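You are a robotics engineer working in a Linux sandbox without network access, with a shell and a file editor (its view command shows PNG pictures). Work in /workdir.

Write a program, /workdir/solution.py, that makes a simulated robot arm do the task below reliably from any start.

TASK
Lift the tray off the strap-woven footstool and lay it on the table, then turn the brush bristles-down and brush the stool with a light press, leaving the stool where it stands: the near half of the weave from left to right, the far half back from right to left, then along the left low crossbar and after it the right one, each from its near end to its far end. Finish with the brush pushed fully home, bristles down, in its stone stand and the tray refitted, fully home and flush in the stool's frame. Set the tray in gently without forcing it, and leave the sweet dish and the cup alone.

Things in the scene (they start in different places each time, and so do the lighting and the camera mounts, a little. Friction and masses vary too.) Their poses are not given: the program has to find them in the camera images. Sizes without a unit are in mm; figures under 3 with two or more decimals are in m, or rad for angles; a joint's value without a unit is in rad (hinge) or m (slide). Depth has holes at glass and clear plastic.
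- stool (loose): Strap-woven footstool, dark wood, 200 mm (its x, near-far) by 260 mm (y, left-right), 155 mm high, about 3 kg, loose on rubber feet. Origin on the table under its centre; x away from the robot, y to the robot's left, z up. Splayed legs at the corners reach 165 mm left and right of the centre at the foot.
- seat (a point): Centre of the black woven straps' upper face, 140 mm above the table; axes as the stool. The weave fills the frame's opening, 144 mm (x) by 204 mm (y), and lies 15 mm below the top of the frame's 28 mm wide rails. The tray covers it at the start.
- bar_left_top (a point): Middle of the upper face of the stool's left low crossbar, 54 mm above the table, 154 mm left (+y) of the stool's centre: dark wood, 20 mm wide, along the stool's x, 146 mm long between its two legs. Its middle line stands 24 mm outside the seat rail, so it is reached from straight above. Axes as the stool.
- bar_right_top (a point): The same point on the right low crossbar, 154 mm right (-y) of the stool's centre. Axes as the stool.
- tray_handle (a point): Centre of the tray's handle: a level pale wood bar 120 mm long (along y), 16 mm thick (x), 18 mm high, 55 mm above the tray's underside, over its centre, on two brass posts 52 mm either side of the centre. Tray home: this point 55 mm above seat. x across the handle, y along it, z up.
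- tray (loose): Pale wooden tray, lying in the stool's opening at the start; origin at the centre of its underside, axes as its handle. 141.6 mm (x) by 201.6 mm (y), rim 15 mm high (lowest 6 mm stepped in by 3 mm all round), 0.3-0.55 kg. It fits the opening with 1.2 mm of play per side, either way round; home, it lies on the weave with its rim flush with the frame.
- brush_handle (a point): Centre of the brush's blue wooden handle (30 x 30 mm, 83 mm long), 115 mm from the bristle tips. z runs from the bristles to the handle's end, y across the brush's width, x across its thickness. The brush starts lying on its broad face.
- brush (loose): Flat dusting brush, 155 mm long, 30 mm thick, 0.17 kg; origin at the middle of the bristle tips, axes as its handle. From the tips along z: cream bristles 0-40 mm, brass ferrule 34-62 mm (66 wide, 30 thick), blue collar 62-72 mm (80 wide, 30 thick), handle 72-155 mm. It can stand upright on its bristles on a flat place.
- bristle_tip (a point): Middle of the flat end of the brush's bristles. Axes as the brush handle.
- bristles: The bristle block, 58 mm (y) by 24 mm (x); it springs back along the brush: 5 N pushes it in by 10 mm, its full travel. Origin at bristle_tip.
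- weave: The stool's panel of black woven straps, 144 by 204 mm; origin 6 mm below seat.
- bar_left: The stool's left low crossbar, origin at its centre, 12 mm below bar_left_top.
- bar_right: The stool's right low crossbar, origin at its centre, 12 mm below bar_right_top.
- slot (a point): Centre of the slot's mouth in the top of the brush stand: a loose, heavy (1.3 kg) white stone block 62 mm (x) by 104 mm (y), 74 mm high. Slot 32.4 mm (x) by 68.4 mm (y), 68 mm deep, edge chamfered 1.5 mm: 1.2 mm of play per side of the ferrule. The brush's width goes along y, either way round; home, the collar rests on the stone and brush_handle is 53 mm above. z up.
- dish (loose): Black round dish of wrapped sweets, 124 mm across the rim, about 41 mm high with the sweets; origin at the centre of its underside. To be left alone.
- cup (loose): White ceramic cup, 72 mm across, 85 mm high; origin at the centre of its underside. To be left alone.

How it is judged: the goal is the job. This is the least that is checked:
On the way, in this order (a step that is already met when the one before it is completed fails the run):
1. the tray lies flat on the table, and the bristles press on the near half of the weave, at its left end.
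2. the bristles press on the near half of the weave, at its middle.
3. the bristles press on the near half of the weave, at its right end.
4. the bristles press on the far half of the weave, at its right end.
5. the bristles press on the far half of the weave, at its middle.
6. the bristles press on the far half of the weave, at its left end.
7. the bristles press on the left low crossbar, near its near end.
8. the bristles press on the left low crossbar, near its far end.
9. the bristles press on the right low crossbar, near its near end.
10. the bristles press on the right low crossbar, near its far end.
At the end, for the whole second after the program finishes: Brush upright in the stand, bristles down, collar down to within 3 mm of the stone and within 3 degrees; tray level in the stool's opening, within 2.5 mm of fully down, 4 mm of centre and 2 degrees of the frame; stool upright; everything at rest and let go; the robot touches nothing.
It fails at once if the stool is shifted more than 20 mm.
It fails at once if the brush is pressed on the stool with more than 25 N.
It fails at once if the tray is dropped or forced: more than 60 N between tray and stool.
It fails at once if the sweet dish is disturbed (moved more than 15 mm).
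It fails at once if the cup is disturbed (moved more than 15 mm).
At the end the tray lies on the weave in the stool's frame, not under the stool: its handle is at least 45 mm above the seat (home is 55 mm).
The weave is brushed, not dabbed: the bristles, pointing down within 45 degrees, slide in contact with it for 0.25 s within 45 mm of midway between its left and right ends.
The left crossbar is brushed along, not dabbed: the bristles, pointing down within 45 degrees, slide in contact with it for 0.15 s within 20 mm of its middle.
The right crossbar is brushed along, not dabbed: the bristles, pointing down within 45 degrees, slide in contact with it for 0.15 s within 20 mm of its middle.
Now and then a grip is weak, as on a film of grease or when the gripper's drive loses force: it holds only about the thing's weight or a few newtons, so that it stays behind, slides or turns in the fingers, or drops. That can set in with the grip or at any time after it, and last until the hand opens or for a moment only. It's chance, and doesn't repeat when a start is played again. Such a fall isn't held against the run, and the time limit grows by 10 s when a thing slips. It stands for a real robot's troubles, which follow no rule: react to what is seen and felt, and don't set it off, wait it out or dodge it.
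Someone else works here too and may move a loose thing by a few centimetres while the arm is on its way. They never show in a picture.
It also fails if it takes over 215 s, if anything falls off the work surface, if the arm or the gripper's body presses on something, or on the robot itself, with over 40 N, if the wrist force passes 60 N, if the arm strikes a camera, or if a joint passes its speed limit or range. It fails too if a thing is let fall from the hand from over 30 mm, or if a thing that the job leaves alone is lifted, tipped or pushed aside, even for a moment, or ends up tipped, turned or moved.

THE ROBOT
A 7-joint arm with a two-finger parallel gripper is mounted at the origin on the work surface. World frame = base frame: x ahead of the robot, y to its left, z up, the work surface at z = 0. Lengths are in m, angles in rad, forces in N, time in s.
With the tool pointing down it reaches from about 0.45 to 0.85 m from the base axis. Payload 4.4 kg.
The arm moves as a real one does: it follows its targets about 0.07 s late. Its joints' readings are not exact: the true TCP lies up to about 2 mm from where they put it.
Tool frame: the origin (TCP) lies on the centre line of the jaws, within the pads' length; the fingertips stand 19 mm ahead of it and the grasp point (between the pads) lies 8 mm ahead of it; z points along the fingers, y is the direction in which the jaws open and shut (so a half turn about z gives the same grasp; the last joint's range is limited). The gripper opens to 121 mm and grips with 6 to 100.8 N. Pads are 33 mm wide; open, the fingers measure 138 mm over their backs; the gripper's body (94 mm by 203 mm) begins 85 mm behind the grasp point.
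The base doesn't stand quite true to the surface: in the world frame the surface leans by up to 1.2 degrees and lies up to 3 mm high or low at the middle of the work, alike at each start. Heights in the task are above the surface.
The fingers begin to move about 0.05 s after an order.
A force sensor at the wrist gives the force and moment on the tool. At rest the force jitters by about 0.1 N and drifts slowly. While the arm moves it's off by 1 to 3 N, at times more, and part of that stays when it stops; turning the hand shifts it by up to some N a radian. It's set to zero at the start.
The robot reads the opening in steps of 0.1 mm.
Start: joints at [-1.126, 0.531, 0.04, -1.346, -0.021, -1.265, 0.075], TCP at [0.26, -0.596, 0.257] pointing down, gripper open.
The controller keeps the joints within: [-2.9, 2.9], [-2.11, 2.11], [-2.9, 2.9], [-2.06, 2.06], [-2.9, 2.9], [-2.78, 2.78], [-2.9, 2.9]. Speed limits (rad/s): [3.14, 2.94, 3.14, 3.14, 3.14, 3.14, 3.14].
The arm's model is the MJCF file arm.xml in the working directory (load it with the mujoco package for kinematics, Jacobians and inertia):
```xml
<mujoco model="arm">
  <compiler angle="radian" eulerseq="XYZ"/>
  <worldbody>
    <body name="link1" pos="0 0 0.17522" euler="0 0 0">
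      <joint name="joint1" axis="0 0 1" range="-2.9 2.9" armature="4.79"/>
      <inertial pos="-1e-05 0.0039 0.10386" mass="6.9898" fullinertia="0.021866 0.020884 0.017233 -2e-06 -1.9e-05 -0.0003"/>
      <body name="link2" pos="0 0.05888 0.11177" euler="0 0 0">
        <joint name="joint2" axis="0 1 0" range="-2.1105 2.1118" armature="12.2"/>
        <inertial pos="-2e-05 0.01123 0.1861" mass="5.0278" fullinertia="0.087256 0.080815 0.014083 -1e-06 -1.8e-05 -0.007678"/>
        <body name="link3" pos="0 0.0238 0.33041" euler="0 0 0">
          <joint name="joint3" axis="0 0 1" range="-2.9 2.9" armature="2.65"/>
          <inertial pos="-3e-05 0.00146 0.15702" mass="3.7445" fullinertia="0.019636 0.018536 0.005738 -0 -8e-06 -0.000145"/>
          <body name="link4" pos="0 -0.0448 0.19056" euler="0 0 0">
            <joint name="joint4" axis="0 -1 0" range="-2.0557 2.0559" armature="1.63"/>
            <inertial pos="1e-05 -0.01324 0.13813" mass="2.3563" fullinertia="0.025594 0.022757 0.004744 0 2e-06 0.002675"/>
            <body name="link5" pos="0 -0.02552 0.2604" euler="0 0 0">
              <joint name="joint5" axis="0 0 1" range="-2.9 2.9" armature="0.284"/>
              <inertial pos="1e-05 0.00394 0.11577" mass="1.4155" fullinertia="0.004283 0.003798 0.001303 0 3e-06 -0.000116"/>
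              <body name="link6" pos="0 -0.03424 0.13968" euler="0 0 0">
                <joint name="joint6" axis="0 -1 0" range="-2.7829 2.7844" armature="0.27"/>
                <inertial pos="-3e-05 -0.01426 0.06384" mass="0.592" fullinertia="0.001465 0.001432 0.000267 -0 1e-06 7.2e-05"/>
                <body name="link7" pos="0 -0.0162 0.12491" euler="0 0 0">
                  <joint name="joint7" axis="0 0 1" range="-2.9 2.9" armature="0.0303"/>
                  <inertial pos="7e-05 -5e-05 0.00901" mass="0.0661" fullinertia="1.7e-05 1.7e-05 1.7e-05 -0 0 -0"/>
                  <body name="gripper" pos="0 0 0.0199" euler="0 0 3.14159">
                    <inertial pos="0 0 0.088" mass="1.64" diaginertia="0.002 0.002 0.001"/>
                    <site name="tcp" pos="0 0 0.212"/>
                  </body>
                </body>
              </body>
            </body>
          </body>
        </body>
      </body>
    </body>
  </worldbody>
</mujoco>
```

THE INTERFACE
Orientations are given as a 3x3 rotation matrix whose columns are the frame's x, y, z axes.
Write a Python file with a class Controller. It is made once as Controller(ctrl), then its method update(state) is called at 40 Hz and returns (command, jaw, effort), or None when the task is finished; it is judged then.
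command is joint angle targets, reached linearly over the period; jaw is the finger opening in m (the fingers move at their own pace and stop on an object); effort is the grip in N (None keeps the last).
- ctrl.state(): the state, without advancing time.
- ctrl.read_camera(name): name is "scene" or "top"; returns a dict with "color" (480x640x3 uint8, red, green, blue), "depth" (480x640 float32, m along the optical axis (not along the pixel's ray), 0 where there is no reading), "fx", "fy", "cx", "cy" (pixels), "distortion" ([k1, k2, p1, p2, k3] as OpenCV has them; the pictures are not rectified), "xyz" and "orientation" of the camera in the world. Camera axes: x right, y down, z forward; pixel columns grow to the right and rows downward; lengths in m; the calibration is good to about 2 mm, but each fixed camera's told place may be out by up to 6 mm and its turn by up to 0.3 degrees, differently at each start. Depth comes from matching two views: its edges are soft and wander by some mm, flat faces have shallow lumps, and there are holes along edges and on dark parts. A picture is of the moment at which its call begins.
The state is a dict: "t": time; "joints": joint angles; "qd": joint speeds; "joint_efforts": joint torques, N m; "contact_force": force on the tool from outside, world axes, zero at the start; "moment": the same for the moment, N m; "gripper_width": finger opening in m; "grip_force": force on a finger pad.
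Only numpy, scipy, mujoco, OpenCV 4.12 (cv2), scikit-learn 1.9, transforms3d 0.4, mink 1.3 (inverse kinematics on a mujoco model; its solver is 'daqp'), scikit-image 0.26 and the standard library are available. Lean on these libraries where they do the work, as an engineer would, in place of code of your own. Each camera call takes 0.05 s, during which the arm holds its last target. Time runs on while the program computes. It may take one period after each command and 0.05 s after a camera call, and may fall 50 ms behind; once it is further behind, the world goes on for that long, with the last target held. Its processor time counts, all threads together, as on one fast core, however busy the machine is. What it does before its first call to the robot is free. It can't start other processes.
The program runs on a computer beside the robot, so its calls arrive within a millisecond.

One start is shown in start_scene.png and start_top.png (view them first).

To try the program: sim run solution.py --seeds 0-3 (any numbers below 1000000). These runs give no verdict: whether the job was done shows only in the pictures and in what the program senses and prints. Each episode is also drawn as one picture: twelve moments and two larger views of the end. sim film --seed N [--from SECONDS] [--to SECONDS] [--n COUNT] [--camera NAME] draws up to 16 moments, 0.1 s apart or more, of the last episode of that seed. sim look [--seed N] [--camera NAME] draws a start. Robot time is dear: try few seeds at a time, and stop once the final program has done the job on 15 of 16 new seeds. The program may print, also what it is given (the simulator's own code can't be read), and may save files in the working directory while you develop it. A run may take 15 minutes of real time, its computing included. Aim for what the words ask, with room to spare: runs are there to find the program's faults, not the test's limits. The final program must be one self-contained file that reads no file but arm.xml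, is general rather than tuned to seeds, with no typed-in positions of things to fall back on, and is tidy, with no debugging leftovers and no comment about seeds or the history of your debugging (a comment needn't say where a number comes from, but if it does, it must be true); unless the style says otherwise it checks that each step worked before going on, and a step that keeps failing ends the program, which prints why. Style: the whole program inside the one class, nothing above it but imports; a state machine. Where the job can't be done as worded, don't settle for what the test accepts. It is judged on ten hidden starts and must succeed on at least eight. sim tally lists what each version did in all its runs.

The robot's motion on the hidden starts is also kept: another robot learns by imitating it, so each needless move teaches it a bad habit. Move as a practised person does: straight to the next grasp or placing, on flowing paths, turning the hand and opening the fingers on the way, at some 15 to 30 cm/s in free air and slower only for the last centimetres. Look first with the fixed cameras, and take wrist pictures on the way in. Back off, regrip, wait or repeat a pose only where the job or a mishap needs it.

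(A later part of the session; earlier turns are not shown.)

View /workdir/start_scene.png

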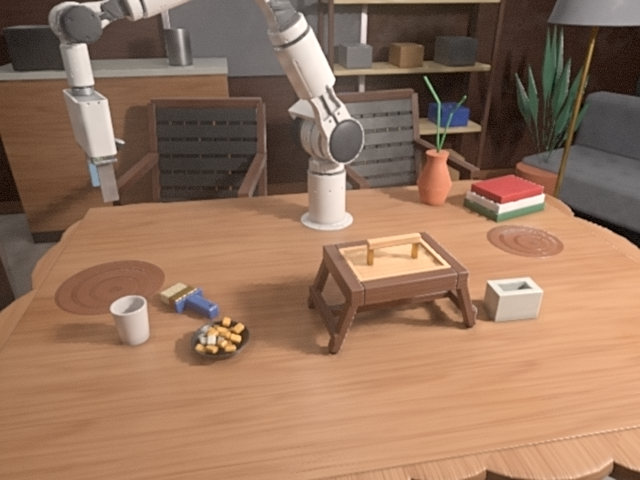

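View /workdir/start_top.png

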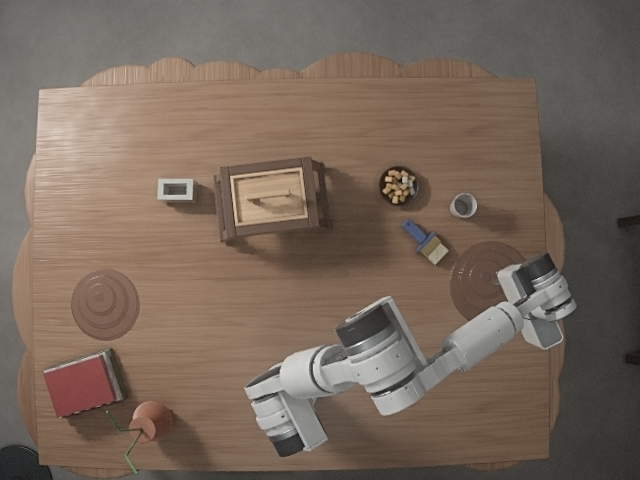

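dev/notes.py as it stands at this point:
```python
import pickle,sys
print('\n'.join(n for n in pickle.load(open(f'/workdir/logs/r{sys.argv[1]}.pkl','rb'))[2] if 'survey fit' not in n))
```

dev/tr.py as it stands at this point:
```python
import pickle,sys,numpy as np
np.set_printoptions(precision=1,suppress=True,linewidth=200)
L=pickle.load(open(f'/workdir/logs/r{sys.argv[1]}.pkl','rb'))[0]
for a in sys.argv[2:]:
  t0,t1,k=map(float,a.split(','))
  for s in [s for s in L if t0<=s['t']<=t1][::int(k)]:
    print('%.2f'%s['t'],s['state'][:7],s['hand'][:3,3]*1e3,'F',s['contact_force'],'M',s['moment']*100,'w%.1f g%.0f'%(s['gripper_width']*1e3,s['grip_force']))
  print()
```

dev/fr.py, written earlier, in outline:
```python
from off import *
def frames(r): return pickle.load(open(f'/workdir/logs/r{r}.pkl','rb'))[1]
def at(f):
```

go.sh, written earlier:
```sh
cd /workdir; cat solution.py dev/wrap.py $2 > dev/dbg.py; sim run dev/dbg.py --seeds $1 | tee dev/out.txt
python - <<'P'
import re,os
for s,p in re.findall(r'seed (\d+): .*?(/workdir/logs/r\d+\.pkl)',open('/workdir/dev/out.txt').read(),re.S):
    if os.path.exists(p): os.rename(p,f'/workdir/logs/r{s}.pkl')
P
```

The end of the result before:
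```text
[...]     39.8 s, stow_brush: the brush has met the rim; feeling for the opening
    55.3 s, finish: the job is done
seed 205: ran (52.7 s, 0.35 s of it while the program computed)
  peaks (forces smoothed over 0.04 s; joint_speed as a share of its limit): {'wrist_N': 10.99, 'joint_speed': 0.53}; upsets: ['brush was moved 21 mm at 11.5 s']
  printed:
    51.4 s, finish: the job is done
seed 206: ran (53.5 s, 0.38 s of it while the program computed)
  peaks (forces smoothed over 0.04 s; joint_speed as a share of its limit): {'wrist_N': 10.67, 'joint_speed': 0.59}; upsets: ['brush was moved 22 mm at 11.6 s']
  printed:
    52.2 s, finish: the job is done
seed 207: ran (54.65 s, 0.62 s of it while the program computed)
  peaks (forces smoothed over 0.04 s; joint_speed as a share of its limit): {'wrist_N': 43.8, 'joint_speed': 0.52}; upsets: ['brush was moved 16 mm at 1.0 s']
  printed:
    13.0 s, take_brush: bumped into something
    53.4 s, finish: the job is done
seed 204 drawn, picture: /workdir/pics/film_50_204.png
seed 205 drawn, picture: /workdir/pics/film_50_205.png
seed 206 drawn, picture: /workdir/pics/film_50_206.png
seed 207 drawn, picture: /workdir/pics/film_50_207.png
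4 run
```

```bash
cd /workdir && sim film --seed 207 --from 11.8 --to 14.8 --n 12; sim film --seed 207 --from 12.6 --to 13.2 --n 4 --camera top; sim tally | tail -3
```

```text
picture: /workdir/pics/part_2_207.png
picture: /workdir/pics/part_3_207.png
version 12, solution.py: 4 runs, on seeds 100-103; peak wrist force 12 N, highest fall 0 mm, largest shift of a thing to be left alone 0 mm
version 13, dev/dbg.py: 2 runs, on seeds 102-103; peak wrist force 12 N, highest fall 0 mm, largest shift of a thing to be left alone 0 mm
version 14, solution.py as it stands: 8 runs, on seeds 200-207; peak wrist force 44 N, highest fall 0 mm, largest shift of a thing to be left alone 0 mm
```

View /workdir/pics/part_2_207.png

```bash
cd /workdir/dev && bash go.sh 207; python notes.py 207 | sed -n 1,60p
```

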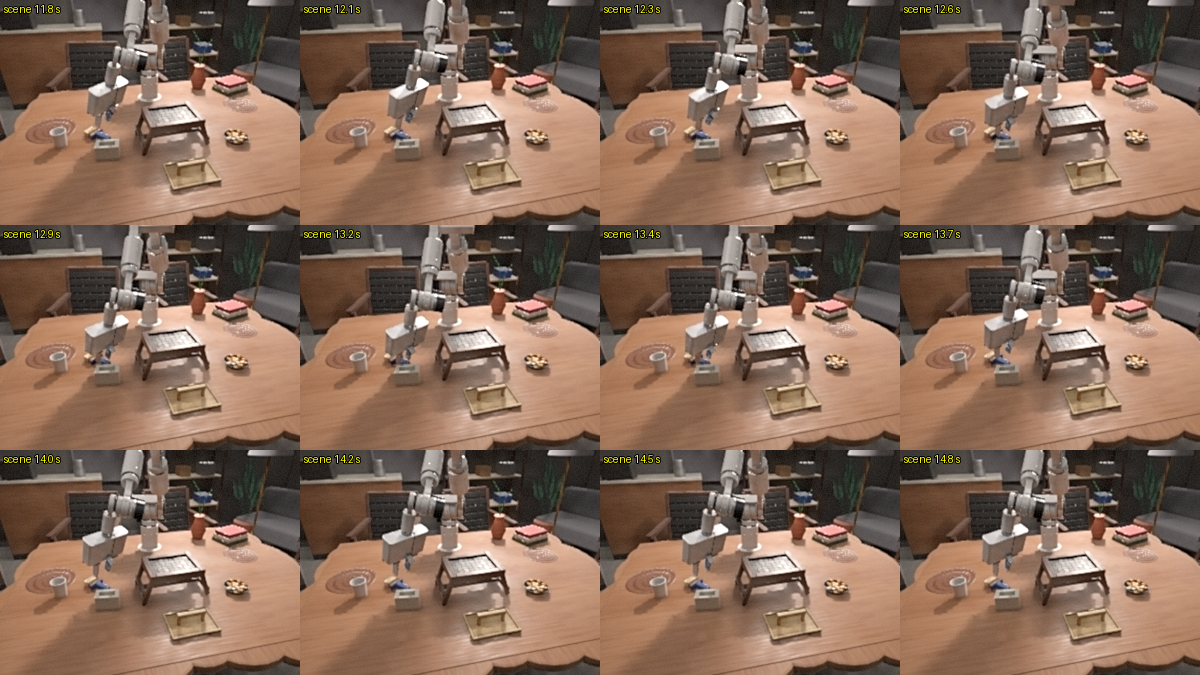

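```text
seed 207: ran (51.3 s, 0.28 s of it while the program computed)
  peaks (forces smoothed over 0.04 s; joint_speed as a share of its limit): {'wrist_N': 11.93, 'joint_speed': 0.52}; upsets: ['brush was moved 16 mm at 0.9 s']
  printed:
    /workdir/logs/r21823866.pkl
    50.0 s, finish: the job is done
seed 207 drawn, picture: /workdir/pics/film_51_207.png
1 run
0.00 ===== survey
0.50 ===== take_tray
3.52 take_tray fit hand d=[-3.6  1.2  0.4] a=0.0 q=0.80
3.62 take_tray fit stool d=[-0.9 -1.3 -0. ] a=0.4 q=0.69
3.65 take_tray fit stool d=[ 1.   1.3 -0. ] a=0.0 q=0.86
3.65 take_tray fit tray d=[ 0.  -0.  -0.2] a=0.4 q=0.84
5.30 take_tray CLOSED w=15.7 shift [-1. -0.  0.]
5.80 ===== lay_tray
7.67 lay_tray fit hand d=[ 0.1 -1.1  0.2] a=0.0 q=0.77
7.75 lay_tray fit tray d=[ 0.  -1.  -0.9] a=0.0 q=0.85
7.75 lay_tray fit tray d=[ 0. -1. -1.] a=0.3 q=0.87
7.80 lay_tray fit tray d=[ 0.6 -0.1  0.4] a=0.5 q=0.87
      grip [ 0.6 -0.  58.5] tilt 180.0
8.60 lay_tray LOWER True off floor [ 0.3  0.3 -0.1]
      twists [-0.5]
9.25 ===== take_brush
11.85 take_brush fit hand d=[-1.3  2.6  0.7] a=0.0 q=0.68
11.95 take_brush fit brush d=[ 4.3  3.7 -0. ] a=2.5 q=0.74
11.97 take_brush fit brush d=[ 0.1 -0.3 -0. ] a=0.2 q=0.83
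12.40 take_brush fit tray d=[ 0.1 -1.6  0. ] a=1.1 q=0.61
12.43 take_brush fit tray d=[1.  1.6 0. ] a=0.3 q=0.80
13.70 take_brush CLOSED w=29.6 shift [0. 0. 0.]
14.00 ===== stand_brush
15.78 stand_brush fit hand d=[-1.2  0.8 -2.2] a=0.0 q=0.74
15.85 stand_brush fit brush d=[-1.9 -1.7 -1.7] a=0.0 q=0.82
15.85 stand_brush fit brush d=[-0.8 -0.7 -1.3] a=1.1 q=0.79
      grip [114.3   0.   60. ] tilt 110.0
      twists [-0.5]
17.93 stand_brush fit hand d=[-1.  -0.7 -1. ] a=0.0 q=0.83
18.00 stand_brush fit brush d=[-0.4  0.2 -0. ] a=2.4 q=0.77
18.52 stand_brush CLOSED w=29.8 shift [0. 0. 0.]
18.95 ===== sweep
21.35 sweep fit hand d=[-0.   1.5 -2.4] a=0.0 q=0.81
21.43 sweep fit brush d=[-0.   0.7 -0.3] a=0.0 q=0.78
21.43 sweep fit brush d=[-0.1  1.8 -0.4] a=1.3 q=0.80
      grip [ -0.7   0.  127.3] tilt 180.0
21.50 sweep fit stool d=[ 0.7 -1.5 -0. ] a=0.4 q=0.75
21.52 sweep fit stool d=[ 0.1  0.7 -0. ] a=0.4 q=0.81
27.35 sweep fit hand d=[-0.   1.2 -2.5] a=0.0 q=0.84
27.43 sweep fit brush d=[-0.   0.4 -0.3] a=0.0 q=0.79
27.43 sweep fit brush d=[-0.   1.5 -0.5] a=1.2 q=0.80
      grip [ -0.9   0.  127.5] tilt 180.0
27.50 sweep fit stool d=[ 1.2 -1.4 -0. ] a=0.4 q=0.78
27.52 sweep fit stool d=[-0.4  0.5 -0. ] a=0.2 q=0.81
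32.42 sweep fit hand d=[-0.   0.4 -0.3] a=0.0 q=0.82
32.50 sweep fit brush d=[ 0.  -0.6 -1.3] a=0.0 q=0.80
32.50 sweep fit brush d=[-0.1  2.  -1.2] a=2.2 q=0.81
      grip [ -0.7   0.  127.9] tilt 180.0
32.58 sweep fit stool d=[ 0.9 -1.9 -0. ] a=0.5 q=0.75
32.60 sweep fit stool d=[-0.2  0.9 -0. ] a=0.3 q=0.81
35.75 ===== stow_brush
37.45 stow_brush fit hand d=[-2.8 -1.3 -3.8] a=0.0 q=0.84
37.52 stow_brush fit brush d=[-1.9  0.3  2.2] a=0.0 q=0.85
37.52 stow_brush fit brush d=[-1.4  0.2  2.4] a=0.3 q=0.86
      grip [ -0.8   0.  127.8] tilt 180.0
37.58 stow_brush fit brush d=[-1.7  0.3  2.1] a=0.0 q=0.85
37.58 stow_brush SIGHT [0.8 0.4 3.7]
37.60 stow_brush fit stand d=[ 0.1  0.8 -0. ] a=0.2 q=0.85
37.62 stow_brush fit stand d=[-0.4 -0.6 -0. ] a=0.0 q=0.90
40.20 stow_brush LOWER True off floor [ 0.1 -0.1 -0.5]
```

View /workdir/pics/part_3_207.png

```bash
cd /workdir/dev && python tr.py 207 11.7,13.8,4; cat > o21.py <<'E'
from fr import *
rng=np.random.default_rng(0);ims=[]
for r in map(int,sys.argv[1:]):
    F=frames(r);f=[f for f in F if f['n']=='scene' and f['state']=='take_brush'][0]
    V=at(f);view=run(V.look());run(V.follow(view,'brush'));run(V.follow(view,'brush',noise=0));T=V.pose['brush'];P=dict(V.pose);bad=[]
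    ims.append(ov(V,view,['hand','brush']))
    t=time.process_time();E=[]
    for k in range(60):
        a=rng.uniform(0,6.3);d=rng.uniform(0,.04);c=V.frame(V.apply(T,(0,0,.08)))
        V.pose=dict(P);V.pose['brush']=c@V.frame((d*np.cos(a),d*np.sin(a),0),(0,0,rng.uniform(-.25,.25)))@np.linalg.inv(c)@T
        try: run(V.follow(view,'brush'))
        except V.Mishap: bad.append('lost');continue
        e=V.apply(np.linalg.inv(T)@V.pose['brush'],(0,0,.119))[1:]-(0,.119);ang=np.degrees(V.gap(T,V.pose['brush'])[1]);E.append(abs(e[0]))
        if abs(e[0])>.004 or abs(e[1])>.006 or ang>5: bad.append('d%.0f e%s a%.0f'%(d*1e3,e*1e3,ang))
    print(r,'%.3f s'%((time.process_time()-t)/60),'med %.1f'%(np.median(E)*1e3),len(bad),*bad[:8])
sheet(ims,4,'dev/a.png')
E
OMP_NUM_THREADS=1 python o21.py 207 12 13 14 15 102 103 5
```

View /workdir/dev/a.png

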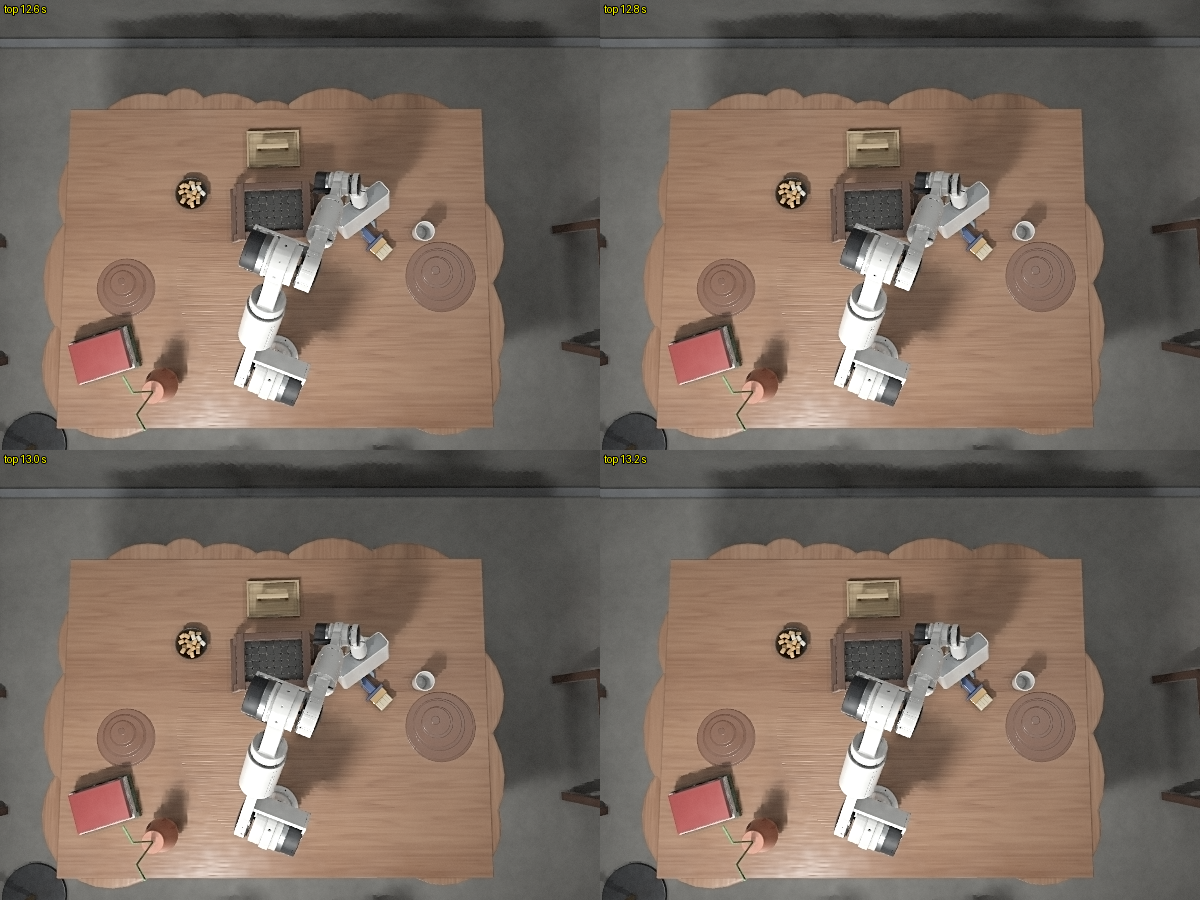

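```text
11.70 take_br [ 452.2 -327.6  112.2] F [-1.1 -0.6 -0.3] M [ 33.9 -33.   -1.1] w60.1 g0
11.80 take_br [ 450.9 -329.6  108.1] F [-0.2 -1.   0.1] M [ 36.3 -35.5  -0.4] w60.1 g0
11.95 take_br [ 450.3 -326.   102.9] F [-0.1  0.3 -0.4] M [ 43.3 -37.4  -1.1] w60.1 g0
12.05 take_br [ 450.8 -325.8   99.2] F [-0.4 -0.1  0. ] M [ 40.4 -39.9  -0. ] w60.1 g0
12.15 take_br [ 451.  -325.6   94.3] F [-0.6  0.2  0.1] M [ 42.5 -34.3  -1.9] w60.1 g0
12.25 take_br [ 452.8 -325.9   88.9] F [-0.9 -0.2  0.7] M [ 42.5 -28.7  -4.5] w60.1 g0
12.35 take_br [ 459.9 -327.6   82.5] F [-0.1 -0.3 -0.3] M [ 38.7 -42.4  -0. ] w60.1 g0
12.45 take_br [ 466.1 -328.6   76.4] F [ 0.4 -1.1 -1.4] M [ 40.  -48.    1.7] w58.8 g0
12.55 take_br [ 468.8 -329.    72.9] F [ 0.6 -0.4 -0.3] M [ 37.6 -49.7   2.1] w51.3 g0
12.65 take_br [ 469.5 -328.9   69.8] F [-0.2 -0.8  0.1] M [ 38.1 -41.6  -1.1] w50.2 g0
12.75 take_br [ 469.9 -329.1   63.8] F [-0.2  0.1 -0.1] M [ 37.1 -41.2  -0.5] w50.1 g0
12.85 take_br [ 469.5 -328.8   55.7] F [-2.1 -0.6 -0.7] M [ 40.  -39.8  -1.3] w50.1 g0
12.95 take_br [ 469.4 -328.5   47.6] F [-1.4  0.7 -1.6] M [ 39.8 -41.   -1. ] w50.1 g0
13.05 take_br [ 469.4 -328.3   40.2] F [ 0.3  0.5 -0.5] M [ 39.7 -41.7  -1.5] w50.1 g0
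13.15 take_br [ 469.  -328.3   35.3] F [-0.1 -0.3 -1.6] M [ 40.4 -42.8  -0.7] w50.1 g0
13.25 take_br [ 469.  -328.5   34.3] F [ 0.1 -0.3 -0.2] M [ 38.5 -40.6  -0.5] w48.8 g0
13.35 take_br [ 469.  -328.7   34.3] F [-0.1 -0.2 -0.7] M [ 38.7 -41.7  -0.9] w42.7 g0
13.45 take_br [ 469.1 -328.8   34.6] F [-0.4 -0.4 -0.6] M [ 39.8 -41.   -0.6] w38.5 g0
13.55 take_br [ 469.2 -328.7   34.7] F [-0.4  0.1 -0.5] M [ 42.4 -40.2  -2. ] w34.4 g0
13.65 take_br [ 469.3 -328.7   34.8] F [-0.2 -0.1 -0.5] M [ 44.9 -41.6  -1.9] w30.5 g0
13.75 take_br [ 469.3 -328.8   34.8] F [-0.4  0.2 -0.8] M [ 49.1 -34.6  -4.9] w29.6 g85

207 0.032 s med 0.1 0
12 0.031 s med 0.0 0
13 0.033 s med 0.1 0
14 0.034 s med 0.1 0
15 0.032 s med 0.0 0
102 0.031 s med 0.2 6 d19 e[ 0.1 -1.2] a5 d28 e[ 0.2 -2.7] a7 d27 e[ 0.3 -3.8] a7 d4 e[ 0.2 -1.5] a6 d21 e[ 0.1 -1.2] a5 d4 e[-0.4 -2.8] a6
103 0.038 s med 0.0 0
5 0.031 s med 0.0 0
```

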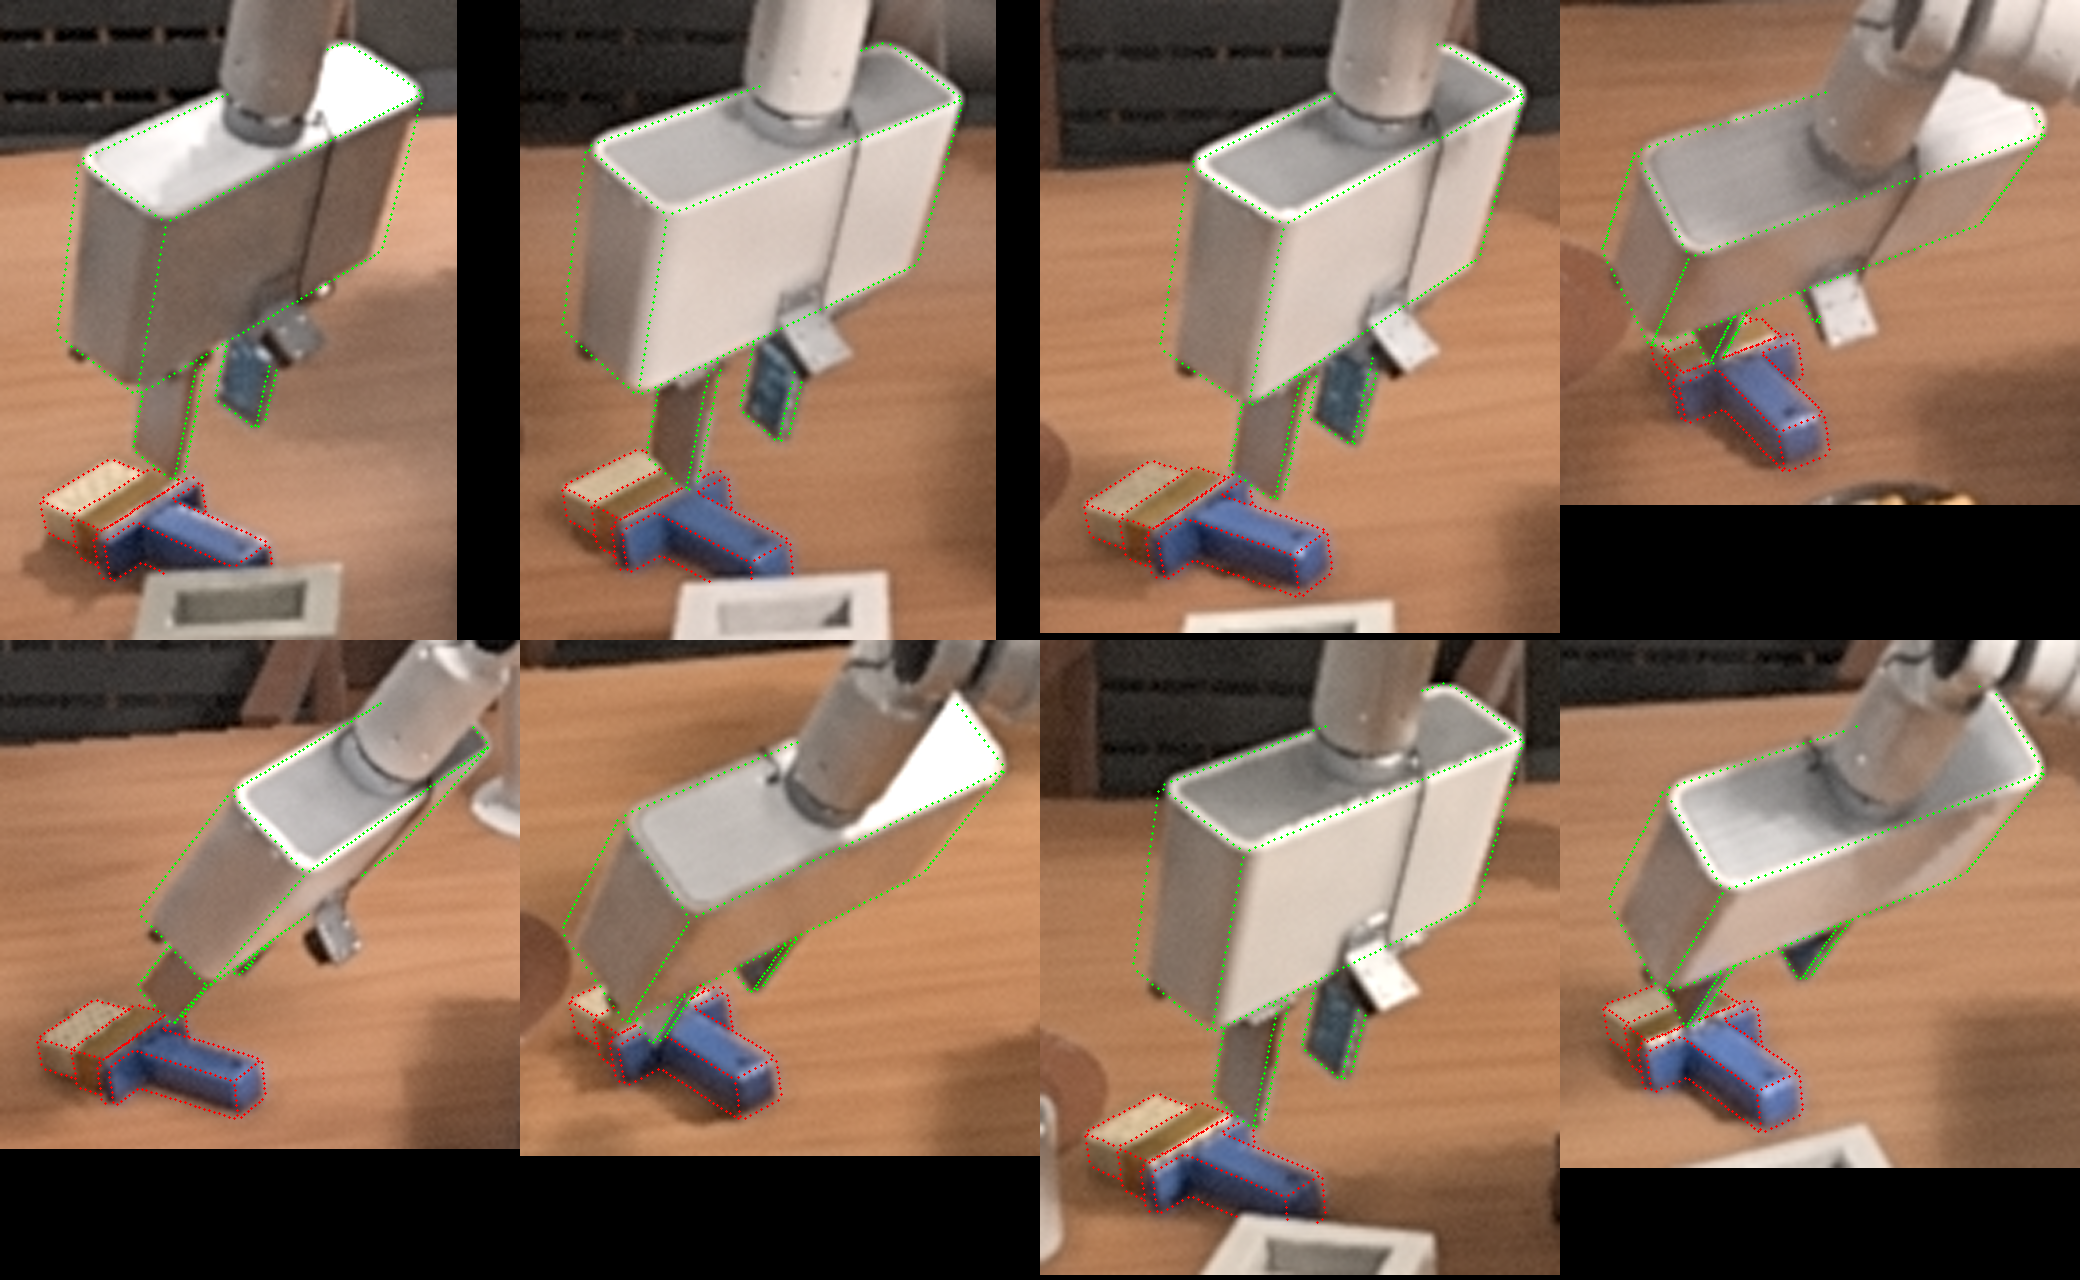

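```bash
cd /workdir && sim film --seed 207 --from 11.8 --to 14.8 --n 12; sim film --seed 207 --from 12.6 --to 13.2 --n 4 --camera top; python - <<'E'
import cv2,numpy as np,glob
rows=[]
for p in ('pics/part_2_207.png','pics/part_4_207.png'):
    im=cv2.imread(p);rows.append(np.hstack([cv2.resize(im[k//4*225+60:k//4*225+170,k%4*300+75:k%4*300+140],None,fx=4,fy=4,interpolation=cv2.INTER_CUBIC) for k in range(7)]))
for p in ('pics/part_3_207.png','pics/part_5_207.png'):
    im=cv2.imread(p);r=np.hstack([cv2.resize(im[k//2*450+165:k//2*450+275,k%2*600+305:k%2*600+418],None,fx=4,fy=4,interpolation=cv2.INTER_CUBIC) for k in range(4)]);rows.append(np.pad(r,((0,0),(0,rows[0].shape[1]-r.shape[1]),(0,0))))
cv2.imwrite('dev/a.png',np.vstack(rows))
E
```

View /workdir/dev/a.png

```text
picture: /workdir/pics/part_4_207.png
picture: /workdir/pics/part_5_207.png
```

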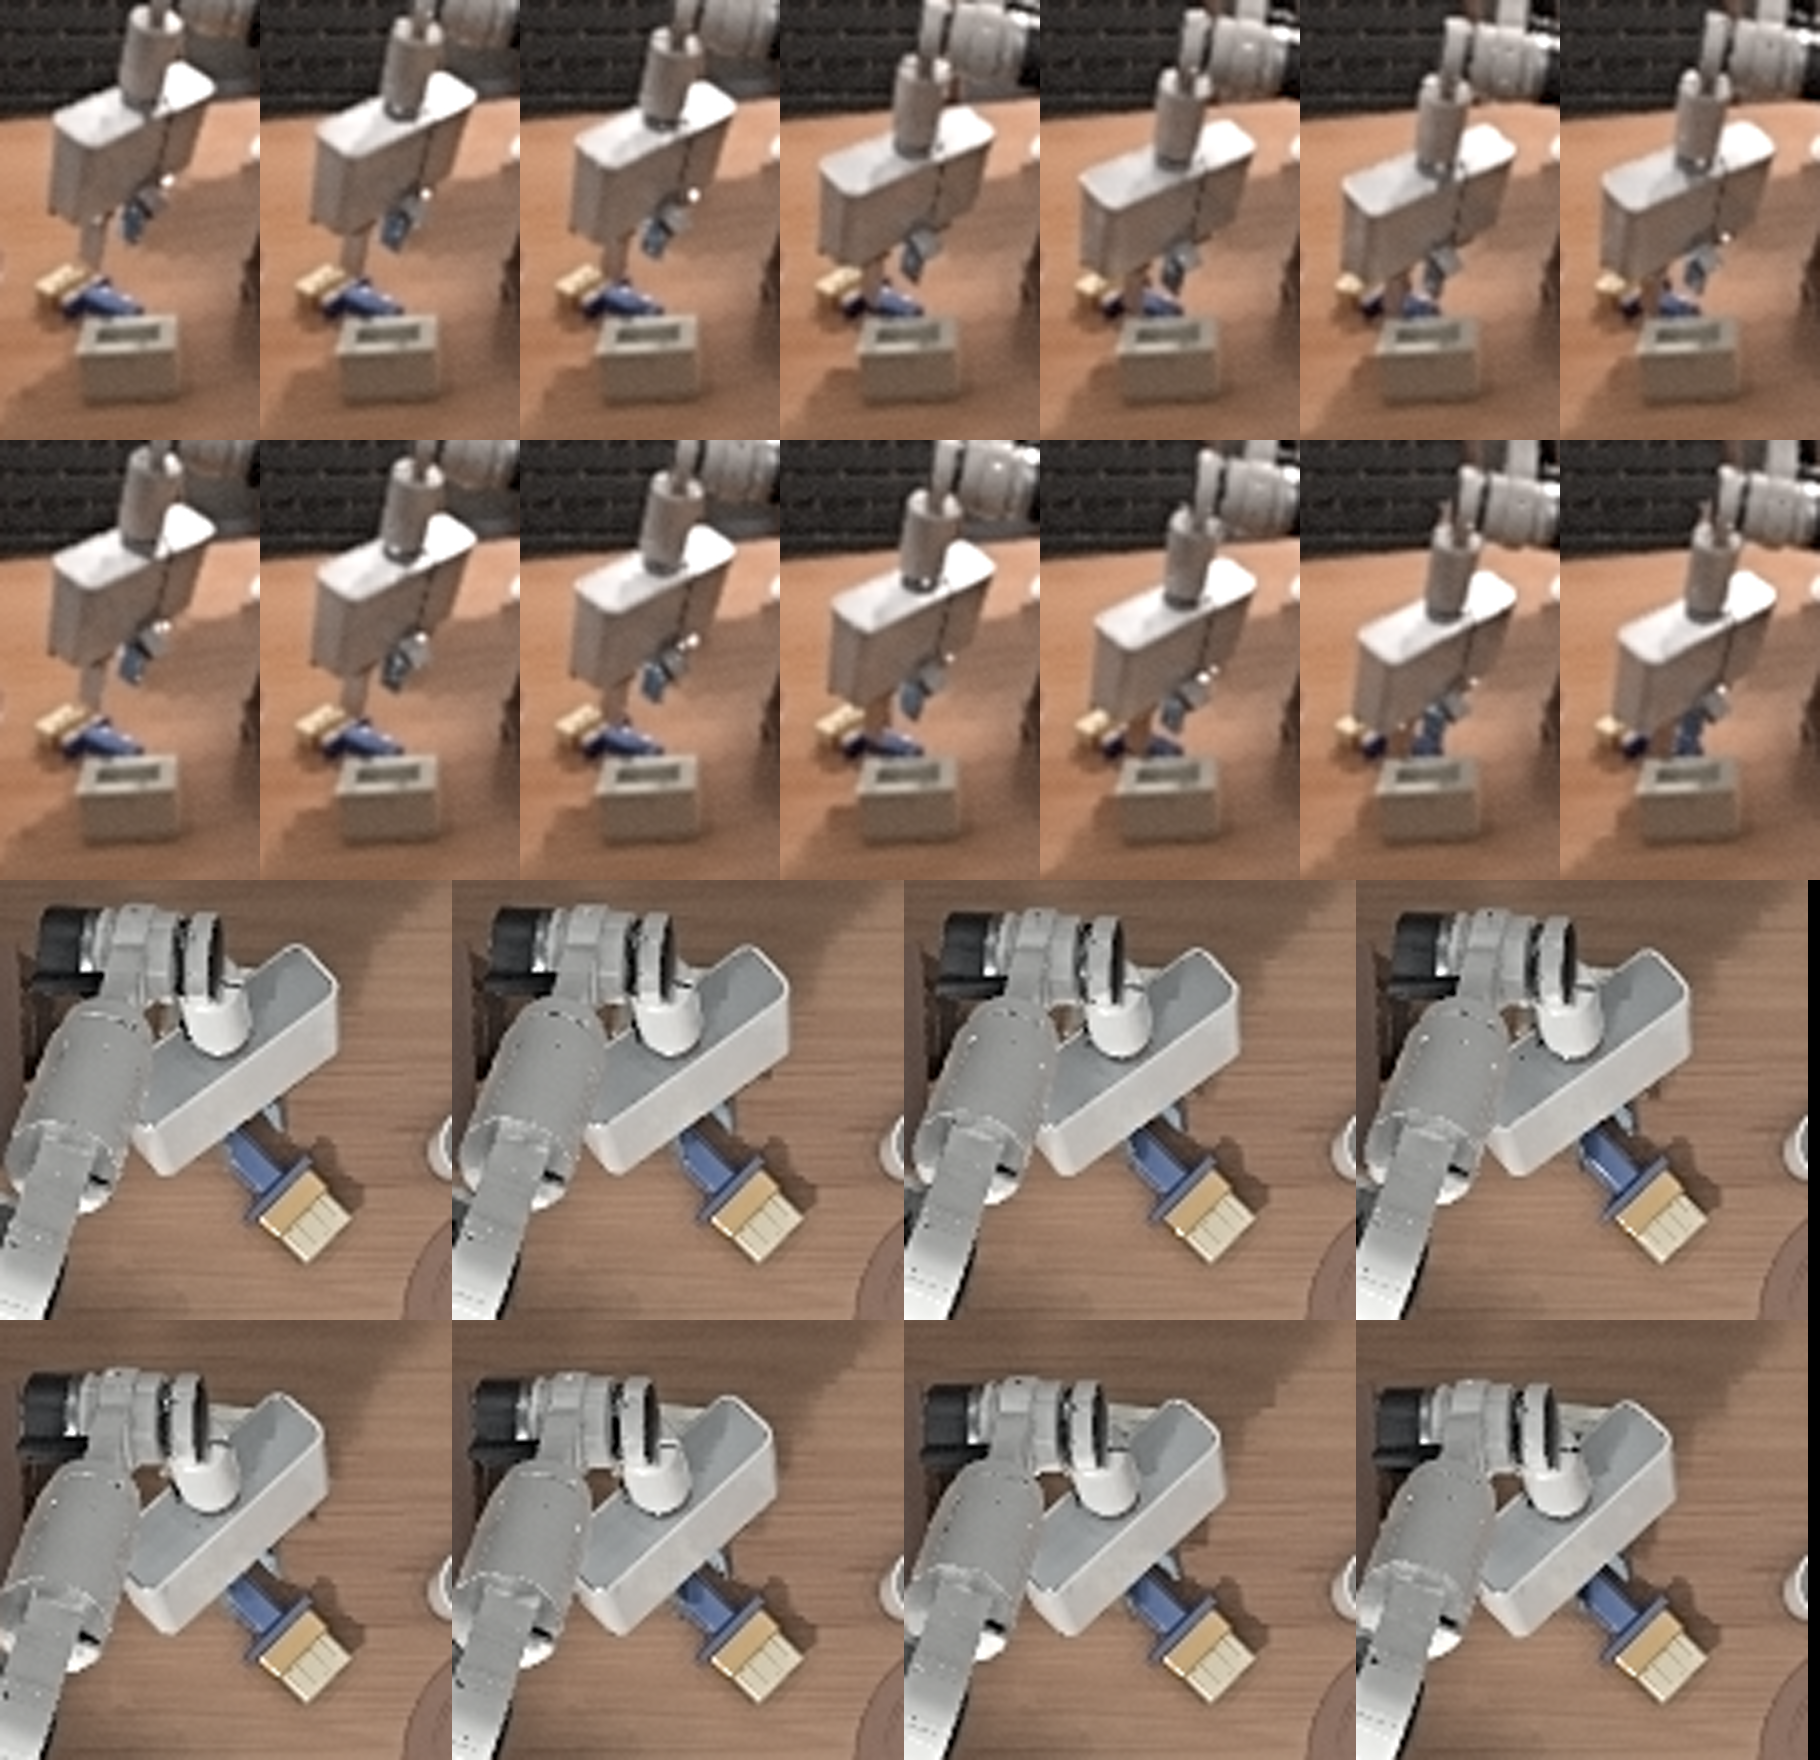

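```bash
cd /workdir/dev && cat > o22.py <<'E'
from fr import *
for r in map(int,sys.argv[1:]):
    F=frames(r);f=[f for f in F if f['n']=='scene' and f['state']=='take_brush'][0]
    V=at(f);view=run(V.look());old=V.pose['brush'];run(V.follow(view,'brush'));run(V.follow(view,'brush',noise=0));T=V.pose['brush']
    steps = np.arange(-0.06, 0.061, 0.01);moves = V.lattice(x=steps, y=steps, rz=np.radians((-16, -8, 0, 8, 16)))
    c = V.frame(V.apply(old, V.models['brush'].boxes.mean((0, 2))));G=np.concatenate([old[None], c @ moves @ np.linalg.inv(c) @ old]);S=V.score([view],'brush',G)
    err=lambda p:'%5.1f/%4.1f'%(V.apply(np.linalg.inv(T)@p,(0,0,.119))[1]*1e3,np.degrees(V.gap(T,p)[1]))
    print(r)
    for i in [0,*np.argsort(-S)[:9]]:
        p=G[i];o=[]
        for re in ((7,6,5,4),(4,3,2,2)): p,q=V.refine([view],'brush',p,V.resting(p),re);o.append(err(p)+' q%.2f'%q)
        print('  s%.2f'%S[i],err(G[i]),'->',*o,'s%.2f'%V.score([view],'brush',p[None])[0])
E
OMP_NUM_THREADS=1 python o22.py 207 102 103 13
```

```text
207
  s0.10  12.0/ 2.3 ->   0.9/ 1.1 q0.66   0.1/ 0.1 q0.82 s0.43
  s0.33   5.3/ 2.3 ->  -0.2/ 0.2 q0.74  -0.0/ 0.0 q0.83 s0.42
  s0.32  -0.9/ 2.3 ->  -3.0/ 1.2 q0.49  -1.9/ 1.5 q0.68 s0.44
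  s0.32  -1.5/ 2.3 ->  -1.6/ 1.0 q0.72  -0.0/ 0.0 q0.83 s0.43
  s0.32  -9.0/ 5.7 -> -13.2/ 9.4 q0.36 -15.5/ 9.9 q0.57 s0.32
  s0.32   5.8/ 2.3 ->  -2.1/ 1.2 q0.58  -0.1/ 0.1 q0.83 s0.43
  s0.29   6.5/10.3 ->  -0.6/ 0.1 q0.72   0.0/ 0.0 q0.82 s0.43
  s0.29  -9.6/ 5.7 ->  -2.4/ 1.5 q0.66  -0.2/ 0.1 q0.83 s0.42
  s0.28  -2.2/ 5.7 ->  -2.9/ 2.4 q0.55  -0.3/ 0.2 q0.83 s0.43
  s0.27  -2.8/ 5.7 ->  -0.5/ 0.9 q0.68   0.0/ 0.0 q0.82 s0.42
102
  s-0.50 -19.6/ 1.4 -> -19.5/ 0.1 q0.32 -21.9/ 3.1 q0.46 s-0.48
  s0.22   0.6/ 1.4 ->  -0.3/ 1.5 q0.67  -0.2/ 0.2 q0.81 s0.26
  s0.19  -1.3/ 6.6 ->  -0.4/ 7.2 q0.60  -0.0/ 5.4 q0.66 s0.21
  s0.19   6.8/ 1.4 ->   0.1/ 2.2 q0.61  -0.1/ 0.2 q0.77 s0.26
  s0.18   4.9/ 6.6 ->   0.0/ 7.9 q0.58   0.3/ 6.6 q0.71 s0.19
  s0.15   3.2/ 6.6 ->   3.0/ 6.8 q0.47   1.6/ 5.1 q0.69 s0.24
  s0.14  -1.1/ 1.4 ->  -0.3/ 1.8 q0.67  -0.2/ 0.1 q0.78 s0.26
  s0.14  -3.0/ 6.6 ->  -0.1/ 5.4 q0.52   0.1/ 2.3 q0.76 s0.34
  s0.13   5.1/ 1.4 ->   1.0/ 3.5 q0.56   0.5/ 1.3 q0.76 s0.34
  s0.12   4.9/14.6 ->   1.4/ 7.8 q0.56   0.5/ 6.9 q0.67 s0.19
103
  s-0.07  10.6/ 1.6 ->   0.7/ 3.0 q0.46  -0.1/ 3.1 q0.60 s0.13
  s0.52  -2.8/ 1.6 ->   1.2/ 0.1 q0.76   0.0/ 0.0 q0.83 s0.54
  s0.48   5.2/ 6.4 ->   1.0/ 0.3 q0.75  -0.0/ 0.0 q0.82 s0.53
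  s0.32   4.6/ 1.6 ->   1.7/ 1.3 q0.69   0.1/ 0.1 q0.85 s0.53
  s0.32  -2.2/ 6.4 ->   0.5/ 0.2 q0.77  -0.1/ 0.0 q0.82 s0.54
  s0.30  -1.5/ 6.4 ->   1.3/ 0.8 q0.75  -0.1/ 0.2 q0.83 s0.53
  s0.28  -3.5/ 1.6 ->  -0.1/ 1.9 q0.56   0.2/ 1.2 q0.71 s0.50
  s0.28   3.9/ 1.6 ->   0.6/ 3.8 q0.63   0.1/ 0.5 q0.78 s0.53
  s0.26 -10.9/ 9.6 ->   1.2/ 1.4 q0.69  -0.0/ 0.1 q0.82 s0.54
  s0.26 -10.2/ 1.6 ->   0.2/ 0.2 q0.77  -0.1/ 0.0 q0.83 s0.53
13
  s-0.04   3.0/ 0.2 ->  -1.0/ 0.4 q0.50  -0.7/ 0.0 q0.53 s-0.04
  s0.40   5.6/ 0.2 ->  -0.7/ 0.3 q0.76   0.1/ 0.1 q0.79 s0.40
  s0.36  -0.8/ 0.2 ->  -0.9/ 0.5 q0.74  -0.0/ 0.1 q0.78 s0.44
  s0.29   7.2/ 8.2 ->  -0.4/ 0.2 q0.73   0.1/ 0.1 q0.78 s0.43
  s0.28  -2.1/ 0.2 ->  -0.7/ 0.2 q0.76   0.1/ 0.1 q0.78 s0.42
  s0.27  -0.4/ 8.2 ->  -0.7/ 0.0 q0.73   0.1/ 0.1 q0.79 s0.43
  s0.26   6.0/ 8.2 ->  -0.8/ 0.1 q0.71   0.1/ 0.1 q0.79 s0.43
  s0.25  -2.4/ 7.8 ->  -0.7/ 0.8 q0.73   0.2/ 0.1 q0.78 s0.41
  s0.23   6.9/ 0.2 ->  -0.1/ 0.2 q0.74   0.1/ 0.0 q0.79 s0.41
  s0.18  -1.2/ 7.8 ->  -0.8/ 1.0 q0.62   0.0/ 0.0 q0.79 s0.43
```

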